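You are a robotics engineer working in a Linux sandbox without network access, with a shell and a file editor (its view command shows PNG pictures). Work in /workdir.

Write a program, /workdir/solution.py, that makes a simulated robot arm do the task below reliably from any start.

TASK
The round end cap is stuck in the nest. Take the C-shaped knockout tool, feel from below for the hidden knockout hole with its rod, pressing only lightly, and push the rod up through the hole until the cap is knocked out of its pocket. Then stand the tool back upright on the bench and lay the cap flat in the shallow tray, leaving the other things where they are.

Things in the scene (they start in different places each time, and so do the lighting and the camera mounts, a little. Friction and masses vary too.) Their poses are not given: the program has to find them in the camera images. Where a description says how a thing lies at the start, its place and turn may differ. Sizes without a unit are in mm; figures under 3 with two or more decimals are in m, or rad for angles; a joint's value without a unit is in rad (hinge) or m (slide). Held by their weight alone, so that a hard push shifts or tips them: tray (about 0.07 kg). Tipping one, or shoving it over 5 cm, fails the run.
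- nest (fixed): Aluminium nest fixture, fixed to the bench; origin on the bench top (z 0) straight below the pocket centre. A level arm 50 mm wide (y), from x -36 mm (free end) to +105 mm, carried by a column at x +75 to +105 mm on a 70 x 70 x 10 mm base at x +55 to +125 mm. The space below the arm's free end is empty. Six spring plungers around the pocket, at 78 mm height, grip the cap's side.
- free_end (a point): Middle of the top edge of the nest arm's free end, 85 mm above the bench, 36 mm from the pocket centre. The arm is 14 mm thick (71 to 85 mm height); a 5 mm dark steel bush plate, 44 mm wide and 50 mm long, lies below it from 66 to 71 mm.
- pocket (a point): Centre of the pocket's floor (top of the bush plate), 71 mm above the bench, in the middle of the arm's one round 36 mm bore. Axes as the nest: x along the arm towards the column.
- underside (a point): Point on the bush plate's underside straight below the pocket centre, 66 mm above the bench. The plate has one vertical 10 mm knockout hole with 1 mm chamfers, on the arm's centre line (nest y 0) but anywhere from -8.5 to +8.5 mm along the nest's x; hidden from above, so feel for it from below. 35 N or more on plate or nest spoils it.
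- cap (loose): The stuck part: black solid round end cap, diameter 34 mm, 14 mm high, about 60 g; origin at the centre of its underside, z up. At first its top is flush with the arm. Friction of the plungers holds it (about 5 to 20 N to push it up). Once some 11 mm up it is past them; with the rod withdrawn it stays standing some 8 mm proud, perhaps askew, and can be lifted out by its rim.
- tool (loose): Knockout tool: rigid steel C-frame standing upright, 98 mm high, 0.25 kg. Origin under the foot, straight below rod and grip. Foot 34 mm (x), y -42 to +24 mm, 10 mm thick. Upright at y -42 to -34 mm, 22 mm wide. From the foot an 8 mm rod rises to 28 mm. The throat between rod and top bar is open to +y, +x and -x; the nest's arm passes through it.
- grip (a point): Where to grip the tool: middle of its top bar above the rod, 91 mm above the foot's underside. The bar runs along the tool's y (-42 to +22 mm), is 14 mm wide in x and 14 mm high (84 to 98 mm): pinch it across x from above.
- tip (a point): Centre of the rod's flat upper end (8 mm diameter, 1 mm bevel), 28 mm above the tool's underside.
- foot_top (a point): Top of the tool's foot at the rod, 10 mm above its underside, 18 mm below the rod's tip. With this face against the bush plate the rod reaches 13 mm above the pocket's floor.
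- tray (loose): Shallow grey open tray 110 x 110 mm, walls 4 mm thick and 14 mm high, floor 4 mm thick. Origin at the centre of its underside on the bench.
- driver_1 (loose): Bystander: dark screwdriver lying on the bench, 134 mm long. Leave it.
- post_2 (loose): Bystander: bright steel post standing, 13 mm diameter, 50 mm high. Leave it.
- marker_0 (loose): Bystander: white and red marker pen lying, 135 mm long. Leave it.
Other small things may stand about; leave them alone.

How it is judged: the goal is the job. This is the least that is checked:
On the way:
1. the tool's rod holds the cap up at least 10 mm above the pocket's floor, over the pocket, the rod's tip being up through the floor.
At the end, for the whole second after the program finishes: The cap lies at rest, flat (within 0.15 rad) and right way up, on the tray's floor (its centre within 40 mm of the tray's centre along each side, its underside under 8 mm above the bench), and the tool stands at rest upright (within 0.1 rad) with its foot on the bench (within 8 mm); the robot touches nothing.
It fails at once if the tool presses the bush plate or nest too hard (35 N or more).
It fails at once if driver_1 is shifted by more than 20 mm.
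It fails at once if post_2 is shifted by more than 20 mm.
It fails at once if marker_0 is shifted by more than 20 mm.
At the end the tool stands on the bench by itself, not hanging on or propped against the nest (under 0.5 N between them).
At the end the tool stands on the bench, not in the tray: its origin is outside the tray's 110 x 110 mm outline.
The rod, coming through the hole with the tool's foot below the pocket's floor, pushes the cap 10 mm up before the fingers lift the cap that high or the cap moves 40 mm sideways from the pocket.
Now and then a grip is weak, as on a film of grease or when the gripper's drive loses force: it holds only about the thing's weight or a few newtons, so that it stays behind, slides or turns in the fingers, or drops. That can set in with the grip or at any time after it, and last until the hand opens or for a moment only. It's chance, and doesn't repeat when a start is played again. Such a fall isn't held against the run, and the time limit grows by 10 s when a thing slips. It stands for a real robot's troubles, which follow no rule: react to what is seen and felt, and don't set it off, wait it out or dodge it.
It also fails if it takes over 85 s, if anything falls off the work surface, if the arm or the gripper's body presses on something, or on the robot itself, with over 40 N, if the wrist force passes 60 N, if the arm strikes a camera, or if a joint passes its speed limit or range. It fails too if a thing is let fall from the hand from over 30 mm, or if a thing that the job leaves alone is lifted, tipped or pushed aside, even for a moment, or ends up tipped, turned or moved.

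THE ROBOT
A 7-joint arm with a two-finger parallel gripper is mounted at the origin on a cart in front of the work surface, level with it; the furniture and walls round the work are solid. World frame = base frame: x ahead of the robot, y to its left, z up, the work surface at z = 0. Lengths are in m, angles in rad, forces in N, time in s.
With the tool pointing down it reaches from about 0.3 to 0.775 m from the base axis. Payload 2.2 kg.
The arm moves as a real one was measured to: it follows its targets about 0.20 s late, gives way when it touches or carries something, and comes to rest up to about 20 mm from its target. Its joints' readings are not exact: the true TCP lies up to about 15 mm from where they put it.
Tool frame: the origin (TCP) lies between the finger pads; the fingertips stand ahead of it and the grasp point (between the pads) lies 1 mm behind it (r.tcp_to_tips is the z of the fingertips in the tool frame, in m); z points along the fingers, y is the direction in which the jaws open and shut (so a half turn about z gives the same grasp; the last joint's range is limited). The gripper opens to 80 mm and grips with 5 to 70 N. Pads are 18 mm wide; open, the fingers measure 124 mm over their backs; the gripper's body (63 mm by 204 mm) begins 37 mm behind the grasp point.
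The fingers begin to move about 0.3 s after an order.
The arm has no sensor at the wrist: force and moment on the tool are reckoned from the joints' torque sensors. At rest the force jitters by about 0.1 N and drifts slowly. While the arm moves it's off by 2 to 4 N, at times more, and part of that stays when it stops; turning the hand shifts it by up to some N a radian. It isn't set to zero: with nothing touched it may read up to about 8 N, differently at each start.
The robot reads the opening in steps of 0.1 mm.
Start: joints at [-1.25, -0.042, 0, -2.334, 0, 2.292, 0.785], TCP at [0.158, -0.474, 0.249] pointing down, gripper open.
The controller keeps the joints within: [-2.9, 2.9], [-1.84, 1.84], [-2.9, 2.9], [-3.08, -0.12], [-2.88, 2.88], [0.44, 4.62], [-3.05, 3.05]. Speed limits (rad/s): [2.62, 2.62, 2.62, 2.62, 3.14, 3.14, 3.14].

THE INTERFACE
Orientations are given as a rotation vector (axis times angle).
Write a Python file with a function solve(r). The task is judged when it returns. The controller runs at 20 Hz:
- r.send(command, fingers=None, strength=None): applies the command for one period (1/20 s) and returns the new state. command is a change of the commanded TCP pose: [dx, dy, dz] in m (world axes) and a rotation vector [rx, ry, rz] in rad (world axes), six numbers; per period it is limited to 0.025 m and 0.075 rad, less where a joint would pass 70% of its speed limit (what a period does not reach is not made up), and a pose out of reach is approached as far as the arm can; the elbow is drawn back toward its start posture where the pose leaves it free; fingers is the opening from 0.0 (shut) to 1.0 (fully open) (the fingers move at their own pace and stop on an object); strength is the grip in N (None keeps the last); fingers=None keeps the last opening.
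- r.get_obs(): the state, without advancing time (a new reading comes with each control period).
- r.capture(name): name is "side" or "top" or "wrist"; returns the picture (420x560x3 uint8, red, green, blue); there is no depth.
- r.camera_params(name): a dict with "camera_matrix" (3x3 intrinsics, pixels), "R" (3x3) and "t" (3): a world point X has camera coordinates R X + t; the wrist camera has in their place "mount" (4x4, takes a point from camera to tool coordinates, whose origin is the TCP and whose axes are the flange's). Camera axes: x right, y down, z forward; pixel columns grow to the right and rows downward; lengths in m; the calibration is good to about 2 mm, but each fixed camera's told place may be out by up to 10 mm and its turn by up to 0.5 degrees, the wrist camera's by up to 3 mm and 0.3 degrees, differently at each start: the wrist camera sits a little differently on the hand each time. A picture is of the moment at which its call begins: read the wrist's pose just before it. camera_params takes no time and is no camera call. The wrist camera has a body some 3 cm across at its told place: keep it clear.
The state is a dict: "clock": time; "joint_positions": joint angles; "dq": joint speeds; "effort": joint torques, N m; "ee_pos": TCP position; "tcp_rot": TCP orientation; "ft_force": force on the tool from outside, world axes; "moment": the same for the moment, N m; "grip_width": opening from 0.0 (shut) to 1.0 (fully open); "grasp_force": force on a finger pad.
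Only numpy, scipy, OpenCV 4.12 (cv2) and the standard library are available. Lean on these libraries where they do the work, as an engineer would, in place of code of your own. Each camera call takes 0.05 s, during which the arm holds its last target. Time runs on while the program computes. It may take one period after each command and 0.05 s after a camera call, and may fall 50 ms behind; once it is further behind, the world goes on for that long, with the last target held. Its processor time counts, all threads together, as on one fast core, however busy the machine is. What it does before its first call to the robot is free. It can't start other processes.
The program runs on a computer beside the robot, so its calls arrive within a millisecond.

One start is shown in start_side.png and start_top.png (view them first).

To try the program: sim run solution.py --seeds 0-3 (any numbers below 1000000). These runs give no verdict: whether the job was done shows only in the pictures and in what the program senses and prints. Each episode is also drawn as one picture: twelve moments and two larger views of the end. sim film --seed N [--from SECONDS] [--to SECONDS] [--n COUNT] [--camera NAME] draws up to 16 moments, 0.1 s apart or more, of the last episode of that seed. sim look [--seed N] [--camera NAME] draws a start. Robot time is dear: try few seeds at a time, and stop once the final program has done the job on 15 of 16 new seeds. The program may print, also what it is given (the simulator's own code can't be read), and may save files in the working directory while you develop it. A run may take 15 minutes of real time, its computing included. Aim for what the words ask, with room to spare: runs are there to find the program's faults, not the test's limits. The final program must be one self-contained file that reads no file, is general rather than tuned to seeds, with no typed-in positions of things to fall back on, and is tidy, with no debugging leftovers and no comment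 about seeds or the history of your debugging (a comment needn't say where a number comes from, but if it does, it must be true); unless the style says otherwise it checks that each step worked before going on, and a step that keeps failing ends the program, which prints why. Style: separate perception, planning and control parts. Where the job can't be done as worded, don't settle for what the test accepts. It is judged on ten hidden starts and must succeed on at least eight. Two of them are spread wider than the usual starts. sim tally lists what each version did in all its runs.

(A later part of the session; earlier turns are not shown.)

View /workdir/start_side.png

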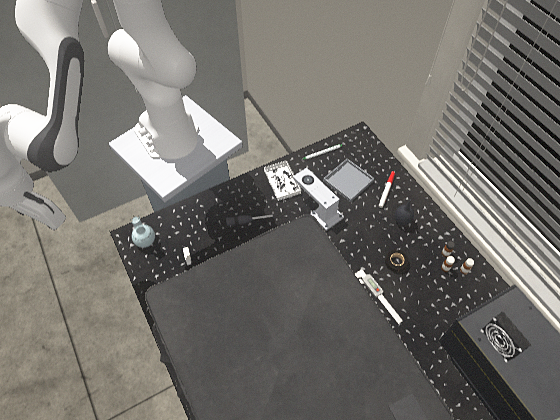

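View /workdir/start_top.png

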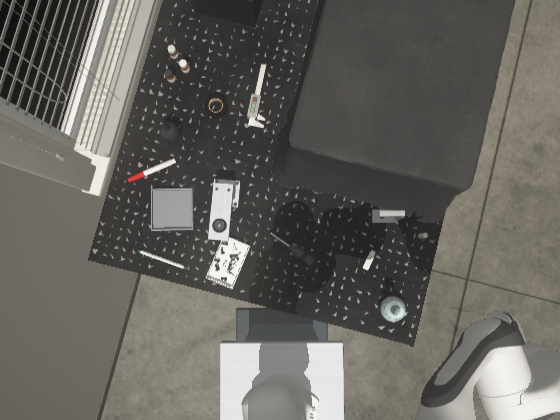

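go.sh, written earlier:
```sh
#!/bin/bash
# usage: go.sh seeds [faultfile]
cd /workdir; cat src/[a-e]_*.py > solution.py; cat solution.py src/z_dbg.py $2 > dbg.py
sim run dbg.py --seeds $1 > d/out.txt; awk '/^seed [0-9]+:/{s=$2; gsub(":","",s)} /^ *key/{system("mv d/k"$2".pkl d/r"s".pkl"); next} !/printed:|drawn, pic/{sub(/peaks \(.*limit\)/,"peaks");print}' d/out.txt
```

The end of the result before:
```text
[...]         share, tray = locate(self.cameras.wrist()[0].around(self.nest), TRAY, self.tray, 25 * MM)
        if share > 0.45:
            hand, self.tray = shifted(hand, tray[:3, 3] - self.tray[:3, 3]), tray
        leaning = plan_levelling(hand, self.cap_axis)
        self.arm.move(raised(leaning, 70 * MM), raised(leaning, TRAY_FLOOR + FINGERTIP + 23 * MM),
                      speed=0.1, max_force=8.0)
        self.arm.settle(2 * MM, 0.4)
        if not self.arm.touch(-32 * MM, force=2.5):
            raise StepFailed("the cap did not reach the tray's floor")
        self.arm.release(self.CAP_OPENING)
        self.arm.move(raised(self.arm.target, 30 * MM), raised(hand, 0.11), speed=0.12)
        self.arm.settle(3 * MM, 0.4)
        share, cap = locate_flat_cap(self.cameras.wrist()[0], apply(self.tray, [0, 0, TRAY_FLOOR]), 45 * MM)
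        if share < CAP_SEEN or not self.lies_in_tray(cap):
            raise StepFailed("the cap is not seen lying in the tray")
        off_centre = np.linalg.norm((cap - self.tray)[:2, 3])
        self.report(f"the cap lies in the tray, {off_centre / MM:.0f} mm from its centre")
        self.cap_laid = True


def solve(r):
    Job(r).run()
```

```bash
cd /workdir && wc -l src/*.py && cat src/a_geom.py src/c_plan.py
```

```bash
cd /workdir && cat src/d_ctrl.py
```

```bash
cd /workdir && cat src/e_job.py
```

```bash
cd /workdir && cat src/b_perc.py; cat go.sh; cat src/z_dbg.py
```

```text
  125 src/a_geom.py
  458 src/b_perc.py
  194 src/c_plan.py
  282 src/d_ctrl.py
  439 src/e_job.py
   64 src/x_exp.py
   74 src/z_dbg.py
 1636 total
"""Knock the stuck end cap out of its nest with the C-shaped tool and lay it in the tray.

Parts: geometry, perception, planning, control, and the job that ties them together.
Poses are 4x4 matrices; lengths are in m unless written with MM.
"""
from collections import Counter
from copy import copy
from dataclasses import dataclass, replace
from itertools import product

import cv2
import numpy as np
from scipy import ndimage
from scipy.spatial.transform import Rotation, Slerp

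cv2.setNumThreads(1)
MM = 1e-3


class StepFailed(Exception):
    """A step did not do what it should."""


# ======================================================================================
# Geometry
# ======================================================================================

def pose(xyz=(0, 0, 0), yaw=0.0):
    T = np.eye(4)
    T[:2, :2] = [[np.cos(yaw), -np.sin(yaw)], [np.sin(yaw), np.cos(yaw)]]
    T[:3, 3] = xyz
    return T


def rigid(xyz, rotvec):
    T = pose(xyz)
    T[:3, :3] = Rotation.from_rotvec(rotvec).as_matrix()
    return T


def hand_down(xyz, yaw):
    """Hand pose with the fingers pointing down and the camera side towards `yaw`."""
    return pose(xyz, yaw) @ np.diag([1.0, -1.0, -1.0, 1.0])


inv = np.linalg.inv


def apply(T, points):
    return np.asarray(points, float) @ T[:3, :3].T + T[:3, 3]


def moved(T, step):
    """T after a step (shift, rotation vector) in world axes about its own origin."""
    out = rigid(T[:3, 3] + step[:3], step[3:])
    out[:3, :3] = out[:3, :3] @ T[:3, :3]
    return out


def shifted(T, offset):
    return pose(offset) @ T


def raised(T, dz):
    return shifted(T, (0, 0, dz))


def turned(T, yaws):
    return [moved(T, np.r_[0, 0, 0, 0, 0, yaw]) for yaw in yaws]


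def step_between(A, B):
    """The step that `moved` needs to take A to B."""
    turn = Rotation.from_matrix(B[:3, :3] @ A[:3, :3].T).as_rotvec()
    return np.r_[B[:3, 3] - A[:3, 3], turn]


def yaw_of(T):
    return np.arctan2(T[1, 0], T[0, 0])


def tilt_of(T):
    return np.arccos(np.clip(T[2, 2], -1, 1))


def wrap(angle):
    return (angle + np.pi) % (2 * np.pi) - np.pi


def box(x, y, z):
    """Lower and upper corner of a box whose extents are given in mm."""
    return np.array([x, y, z], float).T * MM


def corners(b):
    return np.array(list(product(*b.T)))


def ring(radius, z, count=36):
    a = np.linspace(0, 2 * np.pi, count, endpoint=False)
    return np.c_[radius * np.cos(a), radius * np.sin(a), np.full(count, z)]


TOOL_BAR = np.array([0, -10.0, 91]) * MM      # middle of the top bar's length
TOOL_LENGTH = 64 * MM                         # of the top bar
TOOL_TIP = np.array([0, 0, 28.0]) * MM
NEST_TOP, POCKET_FLOOR, PLATE_UNDERSIDE = 85 * MM, 71 * MM, 66 * MM
HOLE_RANGE = 8.5 * MM
CAP_RADIUS, CAP_HEIGHT = 17 * MM, 14 * MM
TRAY_FLOOR = 4 * MM
JAW_SPAN, FINGERTIP = 80 * MM, 8 * MM


def end_for_end(tool):
    """The tool's pose after half a turn about the middle of its bar."""
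    return tool @ pose(TOOL_BAR, np.pi) @ pose(-TOOL_BAR)


def finger_shapes(opening):
    """Corner points of both fingers in the hand's frame, with a little to spare."""
    tip = corners(box((-10, 10), (-1, 15), (-12, 10)))
    root = corners(box((-14, 14), (0, 30), (-50, -30)))
    finger = np.vstack([tip, root]) + [0, opening / 2, 0]
    return [finger, finger * [1, -1, 1]]


# ======================================================================================
# Planning
# ======================================================================================

def smooth_path(start, waypoints, speed, turn_rate=1.25):
    """One pose per control period along straight legs, with the corners and ends eased."""
    knots = [start, *waypoints]
    times = np.cumsum([0] + [max(np.linalg.norm(s[:3]) / speed, np.linalg.norm(s[3:]) / turn_rate,
                                 1e-3) for s in map(step_between, knots, knots[1:])])
    t = np.minimum(np.arange(0, times[-1] + PERIOD, PERIOD), times[-1])
    xyz = np.stack([np.interp(t, times, [T[i, 3] for T in knots]) for i in range(3)], 1)
    quats = Slerp(times, Rotation.from_matrix([T[:3, :3] for T in knots]))(t).as_quat()
    quats[1:] *= np.cumprod(np.sign(np.sum(quats[1:] * quats[:-1], 1)))[:, None]
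    ease = int(np.clip(4 + 24 * min(speed, 2 * times[-1]), 5, 12))
    window = np.hanning(ease + 2)[1:-1]
    track = np.pad(np.c_[xyz, quats], ((ease - 2, ease - 1), (0, 0)), mode="edge")
    track = np.stack([np.convolve(c, window / window.sum(), "valid") for c in track.T], 1)
    turns = Rotation.from_quat(track[:, 3:]).as_rotvec()
    return [rigid(p, turn) for p, turn in zip(track[:, :3], turns)]


ENTRY_HEIGHT = 31 * MM      # of the tool's foot: over things that lie, the rod under the plate
HIGH_CARRY = 68 * MM        # of the foot: over things that stand
BODY = np.array([(x, y, -0.04) for x in (-0.03, 0.03) for y in np.linspace(-0.102, 0.102, 11)])
WRIST = ring(0.05, -0.12, 12)
CAMERA = ring(0.02, -0.07, 8) + [0.078, 0.012, 0]
FOOT = np.array([(x, y, 0) for x in (-17, 0, 17) for y in np.linspace(-42, 24, 7)]) * MM


def azimuth(T):
    return np.arctan2(T[1, 3], T[0, 3])


def last_joint(hand):
    """About the last joint's angle for a hand that points nearly straight down."""
    camera_side = (yaw_of(hand) - azimuth(hand) + 1.5) % (2 * np.pi) - 1.5
    sideways_lean = hand[:3, 2] @ pose(yaw=azimuth(hand))[:3, 1]
    return np.pi / 4 - camera_side - 2.2 * sideways_lean


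def in_range(hand):
    return abs(last_joint(hand)) < 2.95


def crowding(bench, hand):
    """Cost of a raised hand's nearness to furniture. Outlines are taken at bench level, where a
    draped cover is at its widest, so a little overlap is free."""
    depth = bench.depth("dark", apply(hand, np.vstack([BODY, WRIST, CAMERA]))).max()
    return (max(0.0, depth - 15 * MM) / (10 * MM)) ** 2


def plan_tool_grip(bench, tool):
    """A hand pose that pinches the top bar by its ends, camera towards the robot; None if the
    last joint cannot reach one.

    Pinched across its width, the hand's long body would point away from the robot and meet
    whatever stands behind the tool, and the bar would hide the cap from the camera.
    """
    options = []
    for side, skew, lean in product((0, np.pi), np.arange(-0.24, 0.25, 0.04), (0, 0.12, 0.24)):
        hand = tool @ hand_down(TOOL_BAR - [0, 0, MM], side + skew) @ rigid((0, 0, 0), (0, -lean, 0))
        if in_range(hand) and last_joint(hand) < -1.1:
            options.append((crowding(bench, hand) + (skew / 0.13) ** 2 + (lean / 0.25) ** 2, hand))
    return min(options, key=lambda option: option[0], default=(0, None))[1]


def plan_turning_grip(bench, tool):
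    """A hand pose that pinches the bar across its width, and the turn after which the tool can
    be taken by its ends."""
    hands = [tool @ hand_down(TOOL_BAR - [0, 0, MM], yaw) for yaw in (np.pi / 2, -np.pi / 2)]
    turn = wrap(2 * (azimuth(tool) - yaw_of(tool))) / 2
    return min(hands, key=lambda hand: abs(last_joint(hand) + 1)), turn


def plan_hover(tool):
    """A hand pose from which the wrist camera sees a tool that stands about here."""
    bar, outward = apply(tool, TOOL_BAR), azimuth(tool)
    yaw = outward + np.clip(wrap(2 * (yaw_of(tool) - outward)) / 2, -0.5, 0.2)
    return pose(bar, yaw) @ hand_down((-25 * MM, 0, 75 * MM), np.pi)


def plan_first_swing(hand, goal):
    """Waypoints that turn the camera round to the robot's side, high up and close to the base."""
    start_yaw = yaw_of(hand)
    turn = (yaw_of(goal) - start_yaw) % (2 * np.pi)
    waypoints = []
    for share in (0.3, 0.6, 0.85):
        angle = azimuth(hand) + share * (azimuth(goal) - azimuth(hand))
        xyz = (0.40 * np.cos(angle), 0.40 * np.sin(angle), 0.25)
        waypoints.append(hand_down(xyz, start_yaw + share * turn))
    return waypoints + [goal]


def along(a, b, share):
    return moved(a, share * step_between(a, b))


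def plan_transfer(bench, start, goal):
    """Waypoints from one raised hand pose to another, bowed towards the base if it is crowded."""
    def cost(route):
        return max(crowding(bench, along(a, b, share))
                   for a, b in zip([start] + route, route) for share in (0.25, 0.5, 0.75, 1))

    options = []
    for pull in (0, 0.02, 0.04, 0.06):
        vias = [along(start, goal, share) for share in (0.25, 0.75)]
        route = [shifted(T, -pull * pose(yaw=azimuth(T))[:3, 0]) for T in vias] + [goal]
        options.append((cost(route) + 5 * pull, route))
    return min(options, key=lambda option: option[0])[1]


def working_pose(nest, tool, x=0.0, y=0.0, z=ENTRY_HEIGHT):
    """The tool square to the nest with its rod at (x, y), facing the way it faces now."""
    return nest @ pose((x, y, z), 0 if nest[:3, 0] @ tool[:3, 0] > 0 else np.pi)


def is_at_nest(nest, tool):
    """Whether the tool could catch on the nest's arm if it were lifted."""
    foot = apply(inv(nest) @ tool, FOOT)
    return foot[:, 0].max() > -41 * MM and np.abs(foot[:, 1]).min() < 30 * MM


def plan_doorway(bench, nest, tool, held, towards):
    """Tool poses at entry height from the open bench, on the side of `towards`, to just outside
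    the nest's arm. The rod can go straight in from the last."""
    side = np.sign(apply(inv(nest), towards)[1])
    open_side = np.sign(nest[:3, 1] @ tool[:3, 1])
    if open_side == side:       # the upright leads, so it has to go round the free end
        return [working_pose(nest, tool, -66 * MM, y) for y in (side * 75 * MM, 0.0)]
    doors = {x: working_pose(nest, tool, -x, side * 62 * MM) for x in np.arange(0, 70, 10) * MM}
    return [doors[min(doors, key=lambda x: crowding(bench, doors[x] @ inv(held)) + 10 * x)]]


def plan_carry(bench, start, goal, held):
    """Hand poses that take the tool from one pose at entry height to another: low, where a
    drop does least harm, unless something may be standing in the way."""
    hands = [T @ inv(held) for T in (start, goal)]
    route = hands[:1] + plan_transfer(bench, *hands)
    swept = np.vstack([apply(along(a, b, share) @ held, FOOT)
                       for a, b in zip(route, route[1:]) for share in np.linspace(0, 1, 10)])
    if bench.depth("stout", swept).max() < -22 * MM:
        return route
    return [raised(T, HIGH_CARRY - ENTRY_HEIGHT) for T in route]


def plan_parking(bench, nest, tool, held, bench_z):
    """The nearest pose at which the tool can be stood on clear bench and taken again."""
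    options = []
    for dx, dy in product(np.arange(-0.09, 0.091, 0.015), repeat=2):
        spot = pose((tool[0, 3] + dx, tool[1, 3] + dy, bench_z), yaw_of(tool))
        in_nest_frame = apply(inv(nest), apply(spot, TOOL_BAR))
        same_side = in_nest_frame[1] * apply(inv(nest), tool[:3, 3])[1] > 0
        if abs(in_nest_frame[1]) < 92 * MM or not same_side:
            continue
        closeness = max(0.0, bench.depth("clutter", apply(spot, FOOT)).max() + 15 * MM)
        options.append((np.hypot(dx, dy) / 0.03 + closeness / (2 * MM)
                        + crowding(bench, spot @ inv(held)), spot))
    return min(options, key=lambda option: option[0])[1]


def plan_low_hand(bench, spots, hand_now):
    """A downward hand pose at one of the spots (the first is best) that keeps the hand's body
    and the camera clear of bulky things."""
    options = []
    for spot, yaw in product(spots, np.arange(0, 2 * np.pi, 0.1)):
        hand = hand_down(spot, yaw)
        swing = last_joint(hand) - last_joint(hand_now)
        if in_range(hand) and abs(swing) < 2.8:
            depth = bench.depth("bulky", apply(hand, np.vstack([BODY, CAMERA]))).max()
            options.append(((max(0.0, depth + 35 * MM) / (10 * MM)) ** 2 + 0.6 * abs(swing)
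                            + np.linalg.norm(spot - spots[0]) / (15 * MM), hand))
    return min(options, key=lambda option: option[0])[1]


def plan_pocket_hand(nest, cap):
    """A hand pose at the part of the cap that stands above the nest. The jaws close across the
    nest's arm or, if the cap is askew, along the line it is tilted about."""
    local = inv(nest) @ cap
    axis = local[:3, 2]
    rim_level = np.clip((NEST_TOP + MM - local[2, 3]) / axis[2], 0, CAP_HEIGHT)
    turn = 0.0
    if tilt_of(local) > 0.3:
        turn = np.clip(wrap(2 * np.arctan2(axis[1], axis[0])) / 2, -0.4, 0.4)
    return hand_down(apply(cap, [0, 0, (rim_level + CAP_HEIGHT) / 2]), yaw_of(nest) + np.pi + turn)


def plan_levelling(hand, cap_axis):
    """Lean the hand so that a cap held askew (axis in the hand's frame) falls flat when let go."""
    axis = hand[:3, :3] @ cap_axis
    about = np.cross(axis, [0, 0, 1])
    lean = np.clip(np.arccos(min(axis[2], 1)) - 0.35, 0, 0.5)
    return moved(hand, np.r_[0, 0, 0, about * lean / (np.linalg.norm(about) + 1e-9)])
```

```text

# ======================================================================================
# Control
# ======================================================================================

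PERIOD = 0.05
LINKS = [(0, 0.333, 0), (0, 0, -1), (0, 0.316, 1), (0.0825, 0, 1), (-0.0825, 0.384, -1),
         (0, 0, 1), (0.088, 0, 1)]      # modified DH: a, d, alpha in quarter turns
FLANGE = 0.107
# A spring model of the arm, and as much of its joint friction as can be cancelled without chatter.
JOINT_STIFFNESS = np.diag([40, 30, 50, 25, 35, 25, 10.0])
FLANGE_STIFFNESS = np.diag([400, 400, 400, 15, 15, 15.0])
JOINT_FRICTION = np.array([0.42, 0.95, 0.3, 0.7, 0.66, 0.6, 0.32])


def jacobian_and_give(q, tcp):
    """The TCP's Jacobian, and the TCP's deflection per joint torque."""
    T, axes, origins = np.eye(4), [], []
    for (a, d, quarter), angle in zip(LINKS, q):
        twist = np.eye(4)
        if quarter:
            twist[1:3, 1:3] = [[0, -quarter], [quarter, 0]]
        T = T @ twist @ pose((a, 0, d), angle)
        axes.append(T[:3, 2])
        origins.append(T[:3, 3])
    axes, origins = np.array(axes), np.array(origins)
    J, J_flange = (np.vstack([np.cross(axes, point - origins).T, axes.T])
                   for point in (tcp, apply(T, [0, 0, FLANGE])))
    return J, J @ inv(JOINT_STIFFNESS + J_flange.T @ FLANGE_STIFFNESS @ J_flange)


class Arm:
    """Makes the soft, sticky arm follow poses closely, and works the fingers."""
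    ERROR_CLIP = np.array([1, 1, 1, 5, 5, 5]) * MM
    TRIM_LIMIT = np.array([0.02, 0.02, 0.02, 0.15, 0.15, 0.15])
    FRICTION_ONSET = np.array([1, 1, 1, 1, 2, 2, 4]) * 3e-4

    def __init__(self, robot):
        self.robot = robot
        self.state = robot.get_obs()
        self.command = self.pose
        self.targets = [self.pose] * 4
        self.trim = np.zeros(6)
        self.fingers = self.strength = None
        self.grip_width = None      # the opening while something is held
        self.watch_pads = False     # whether a loss of pad force is to stop the motion
        self.slack_ticks = 0

    @property
    def pose(self):
        return rigid(self.state["ee_pos"], self.state["tcp_rot"])

    @property
    def target(self):
        return self.targets[-1]

    @property
    def force(self):
        return np.array(self.state["ft_force"])

    @property
    def opening(self):
        return self.state["grip_width"] * JAW_SPAN

    @property
    def clock(self):
        return self.state["clock"]

    def tick(self, target, push=None, firmness=1.0):
        """One control period. With `push`, the hand presses upwards with that force instead of
        holding the target's height; `firmness` scales the remaining position feedback."""
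        self.targets = self.targets[1:] + [target]
        oldest, due, last, _ = self.targets
        speed = step_between(last, target) / PERIOD
        speed_due = step_between(oldest, last) / (2 * PERIOD)
        J, give = jacobian_and_give(self.state["joint_positions"], self.state["ee_pos"])
        error = step_between(self.pose, due)
        speed_error = speed_due - J @ self.state["dq"]
        offset = np.zeros(6)
        if push is not None:
            for vector in (error, speed, speed_due, speed_error):
                vector[2] = 0
            error[:2] *= firmness
            offset += give @ J[2] * push
            offset[2] += self.pose[2, 3] - target[2, 3]
        wanted = np.linalg.pinv(J) @ (error + 0.3 * (speed + speed_error))
        offset += give @ (JOINT_FRICTION * np.tanh(wanted / self.FRICTION_ONSET))
        self.trim += 1.4 * PERIOD * np.clip(error, -self.ERROR_CLIP, self.ERROR_CLIP)
        self.trim = np.clip(self.trim, -self.TRIM_LIMIT, self.TRIM_LIMIT)
        offset += (self.trim + 0.75 * error + 0.025 * speed_error + 0.06 * speed
                   + 0.16 * (speed - speed_due))
        step = step_between(self.command, moved(target, offset))
        for part, limit in ((step[:3], 0.024), (step[3:], 0.074)):
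            part *= min(1.0, limit / (np.linalg.norm(part) + 1e-12))
        self.command = moved(self.command, step)
        self.state = self.robot.send(step, fingers=self.fingers, strength=self.strength)
        self.check_fingers()

    def check_fingers(self):
        if not self.grip_width:
            return
        if self.opening < self.grip_width - 8 * MM:
            self.grip_width = None
            raise StepFailed("it slipped out of the fingers")
        slack = self.state["grasp_force"] < 0.85 * self.strength
        self.slack_ticks = self.slack_ticks + 1 if slack else 0
        if self.watch_pads and self.slack_ticks >= 3:
            self.watch_pads = False
            raise StepFailed("the grip has gone weak")

    def hold(self, seconds):
        for _ in range(round(seconds / PERIOD)):
            self.tick(self.target)

    def settle(self, tolerance=1 * MM, seconds=1.0):
        """Wait until the hand rests at its target; returns the distance that is left."""
        for _ in range(round(seconds / PERIOD)):
            self.tick(self.target)
            left = np.linalg.norm(step_between(self.pose, self.target) * [1, 1, 1, 0.1, 0.1, 0.1])
            if left < tolerance and np.abs(self.state["dq"]).max() < 0.025:
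                break
        return left

    def stop(self):
        """Give up the target's position and stay where the hand is."""
        self.targets = [shifted(self.target, self.pose[:3, 3] - self.target[:3, 3])] * 4

    def move(self, *waypoints, speed=0.25, max_force=14.0):
        """Move through the waypoints; fails if something is in the way."""
        start, free = self.pose, self.force
        for target in smooth_path(self.target, waypoints, speed):
            self.tick(target)
            turn = np.linalg.norm(step_between(start, self.pose)[3:])
            if np.linalg.norm(self.force - free) > max_force + 12 * turn:   # turning skews the reading
                self.stop()
                raise StepFailed("the hand met something in its way")

    def touch(self, travel, speed=0.015, force=3.0):
        """Move up or down by at most `travel` until something resists; True if it did."""
        sign, free, felt = np.sign(travel), self.force[2], 0
        for _ in range(int(abs(travel) / (speed * PERIOD))):
            self.tick(raised(self.target, sign * speed * PERIOD))
            behind = sign * (self.targets[1][2, 3] - self.pose[2, 3])
            resistance = sign * (free - self.force[2])
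            felt = felt + 1 if resistance > force and behind > 0.6 * MM else 0
            if felt >= 2 or behind > 5 * MM:
                self.targets = [raised(self.target, self.pose[2, 3] - self.target[2, 3])] * 4
                return True
        return False

    def set_fingers(self, opening, strength=None):
        self.fingers, self.strength, self.grip_width = opening / JAW_SPAN, strength, None

    def wait_for_fingers(self):
        self.hold(0.4)
        for _ in range(40):
            before = self.opening
            self.hold(0.1)
            if abs(self.opening - before) < 0.15 * MM:
                break

    def grasp(self, width, strength):
        """Close the fingers on something of about this width."""
        self.set_fingers(0.0, strength)
        self.wait_for_fingers()
        if abs(self.opening - width) > 5 * MM:
            raise StepFailed(f"the fingers closed to {self.opening / MM:.0f} mm")
        self.grip_width, self.watch_pads, self.slack_ticks = self.opening, True, 0

    def release(self, opening):
        self.set_fingers(opening)
        self.wait_for_fingers()


class Rod:
    """Feels and pushes with the held tool's rod. Coordinates are those of the nest."""
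    FEELING_FORCE, MOST_FORCE = 4.5, 27.0
    SWEEP_SPEED = 7 * MM
    IN_HOLE = PLATE_UNDERSIDE + 3 * MM
    NEAR_RELEASE = POCKET_FLOOR + 3.5 * MM
    SEATED = POCKET_FLOOR + 13 * MM

    def __init__(self, arm, nest, held, check_grip):
        self.arm, self.nest, self.held, self.check_grip = arm, nest, held, check_grip
        self.unloaded = arm.force
        self.plate_heights = []     # of the tip, while it pressed on the plate
        self.height_error = 0.0
        self.effort = self.FEELING_FORCE
        self.checked_at = -np.inf   # the tip's height when the grip was last looked at

    def tip_with(self, hand):
        return apply(inv(self.nest) @ hand @ self.held, TOOL_TIP) - [0, 0, self.height_error]

    @property
    def tip(self):
        return self.tip_with(self.arm.pose)

    @property
    def load(self):
        return self.unloaded[2] - self.arm.force[2]

    def overloaded(self):
        return self.load > self.MOST_FORCE or np.hypot(*(self.arm.force - self.unloaded)[:2]) > 15

    def press(self, effort, xy=None):
        """Press upwards for one period, towards `xy` or else yielding sideways; returns the rise."""
        before, target, overloaded = self.tip[2], self.arm.target, self.overloaded()
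        if xy is not None:
            target = shifted(target, self.nest[:3, :2] @ (xy - self.tip_with(target)[:2]))
        self.arm.tick(target, push=effort, firmness=0.0 if xy is None else 1.0)
        if overloaded and self.overloaded():
            raise StepFailed("the rod is pressing too hard")
        return self.tip[2] - before

    def watch_grip(self):
        """A hand that rises may have left the tool behind, so look every few millimetres."""
        if self.tip[2] > self.checked_at + 3 * MM:
            self.checked_at = self.tip[2]
            self.check_grip()

    def note_plate_height(self):
        """The first moments of contact with the plate correct the height that was seen."""
        if self.load > 2 and len(self.plate_heights) < 12:
            self.plate_heights.append(self.tip[2] + self.height_error)
            if len(self.plate_heights) >= 4:
                error = np.median(self.plate_heights) - PLATE_UNDERSIDE
                self.height_error = np.clip(error, -3 * MM, 1 * MM)

    def find_hole(self):
        """Touch the plate, then slide along it in widening lanes until the rod goes in."""
        self.arm.touch(self.IN_HOLE + MM - self.tip[2], speed=0.01, force=2.0)
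        if self.tip[2] < PLATE_UNDERSIDE - 3.5 * MM:
            raise StepFailed("the tool met something below the plate")
        end, xy = HOLE_RANGE + 3 * MM, self.tip_with(self.arm.target)[:2]
        for lane, y in enumerate(np.array([0, 2, -2, 4, -4]) * MM):
            heading = -1 if lane % 2 else 1
            for goal in (np.array([xy[0], y]), np.array([heading * end, y])):
                count = int(np.linalg.norm(goal - xy) / (self.SWEEP_SPEED * PERIOD)) + 2
                for point in np.linspace(xy, goal, count):
                    if self.tip[2] > self.IN_HOLE:
                        return
                    correction = 0.08 * np.clip(self.FEELING_FORCE - self.load, -4, 4)
                    self.effort = np.clip(self.effort + correction, 1, 11)
                    self.press(self.effort, point)
                    self.note_plate_height()
                xy = goal
            self.check_grip()
        raise StepFailed("the rod found no hole")

    def push_cap(self):
        """Push steadily at first. The plungers let go abruptly, so pass them in short pulses
        that are over before the foot can strike the plate, and seat the foot gently."""
        self.arm.stop()
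        effort, gentle = self.effort, self.effort + 2.0
        while self.tip[2] < self.NEAR_RELEASE:
            speed = self.press(effort) / PERIOD
            effort += 0.4 if speed < 4 * MM else -0.4 if speed > 12 * MM else 0.05
            self.watch_grip()
            if effort > self.MOST_FORCE + 9:
                raise StepFailed("the cap does not give")
        effort, before = max(effort, gentle), self.tip[2]
        for _ in range(40):
            rises = [self.press(gentle) for _ in range(3)]
            self.watch_grip()
            if rises[-1] > 0.3 * MM:
                continue
            if self.tip[2] > self.SEATED - 3 * MM:
                return
            gained, before = self.tip[2] - before, self.tip[2]
            effort += 2.0 if gained < 0.4 * MM else 1.0 if gained < 0.8 * MM else 0.0
            if effort > self.MOST_FORCE + 16:
                break
            for share in (0.55, 1, 0.45):
                self.press(gentle + share * (effort - gentle))
        raise StepFailed("the cap does not pass the plungers")

    def hold_up(self):
        """Keep the foot seated, leaning towards the pocket's middle, where a tilted cap rides highest."""
        x, y, _ = self.tip
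        for _ in range(10):
            self.press(self.effort, np.array([x - np.clip(x / 2, -2.5 * MM, 2.5 * MM), y]))
```

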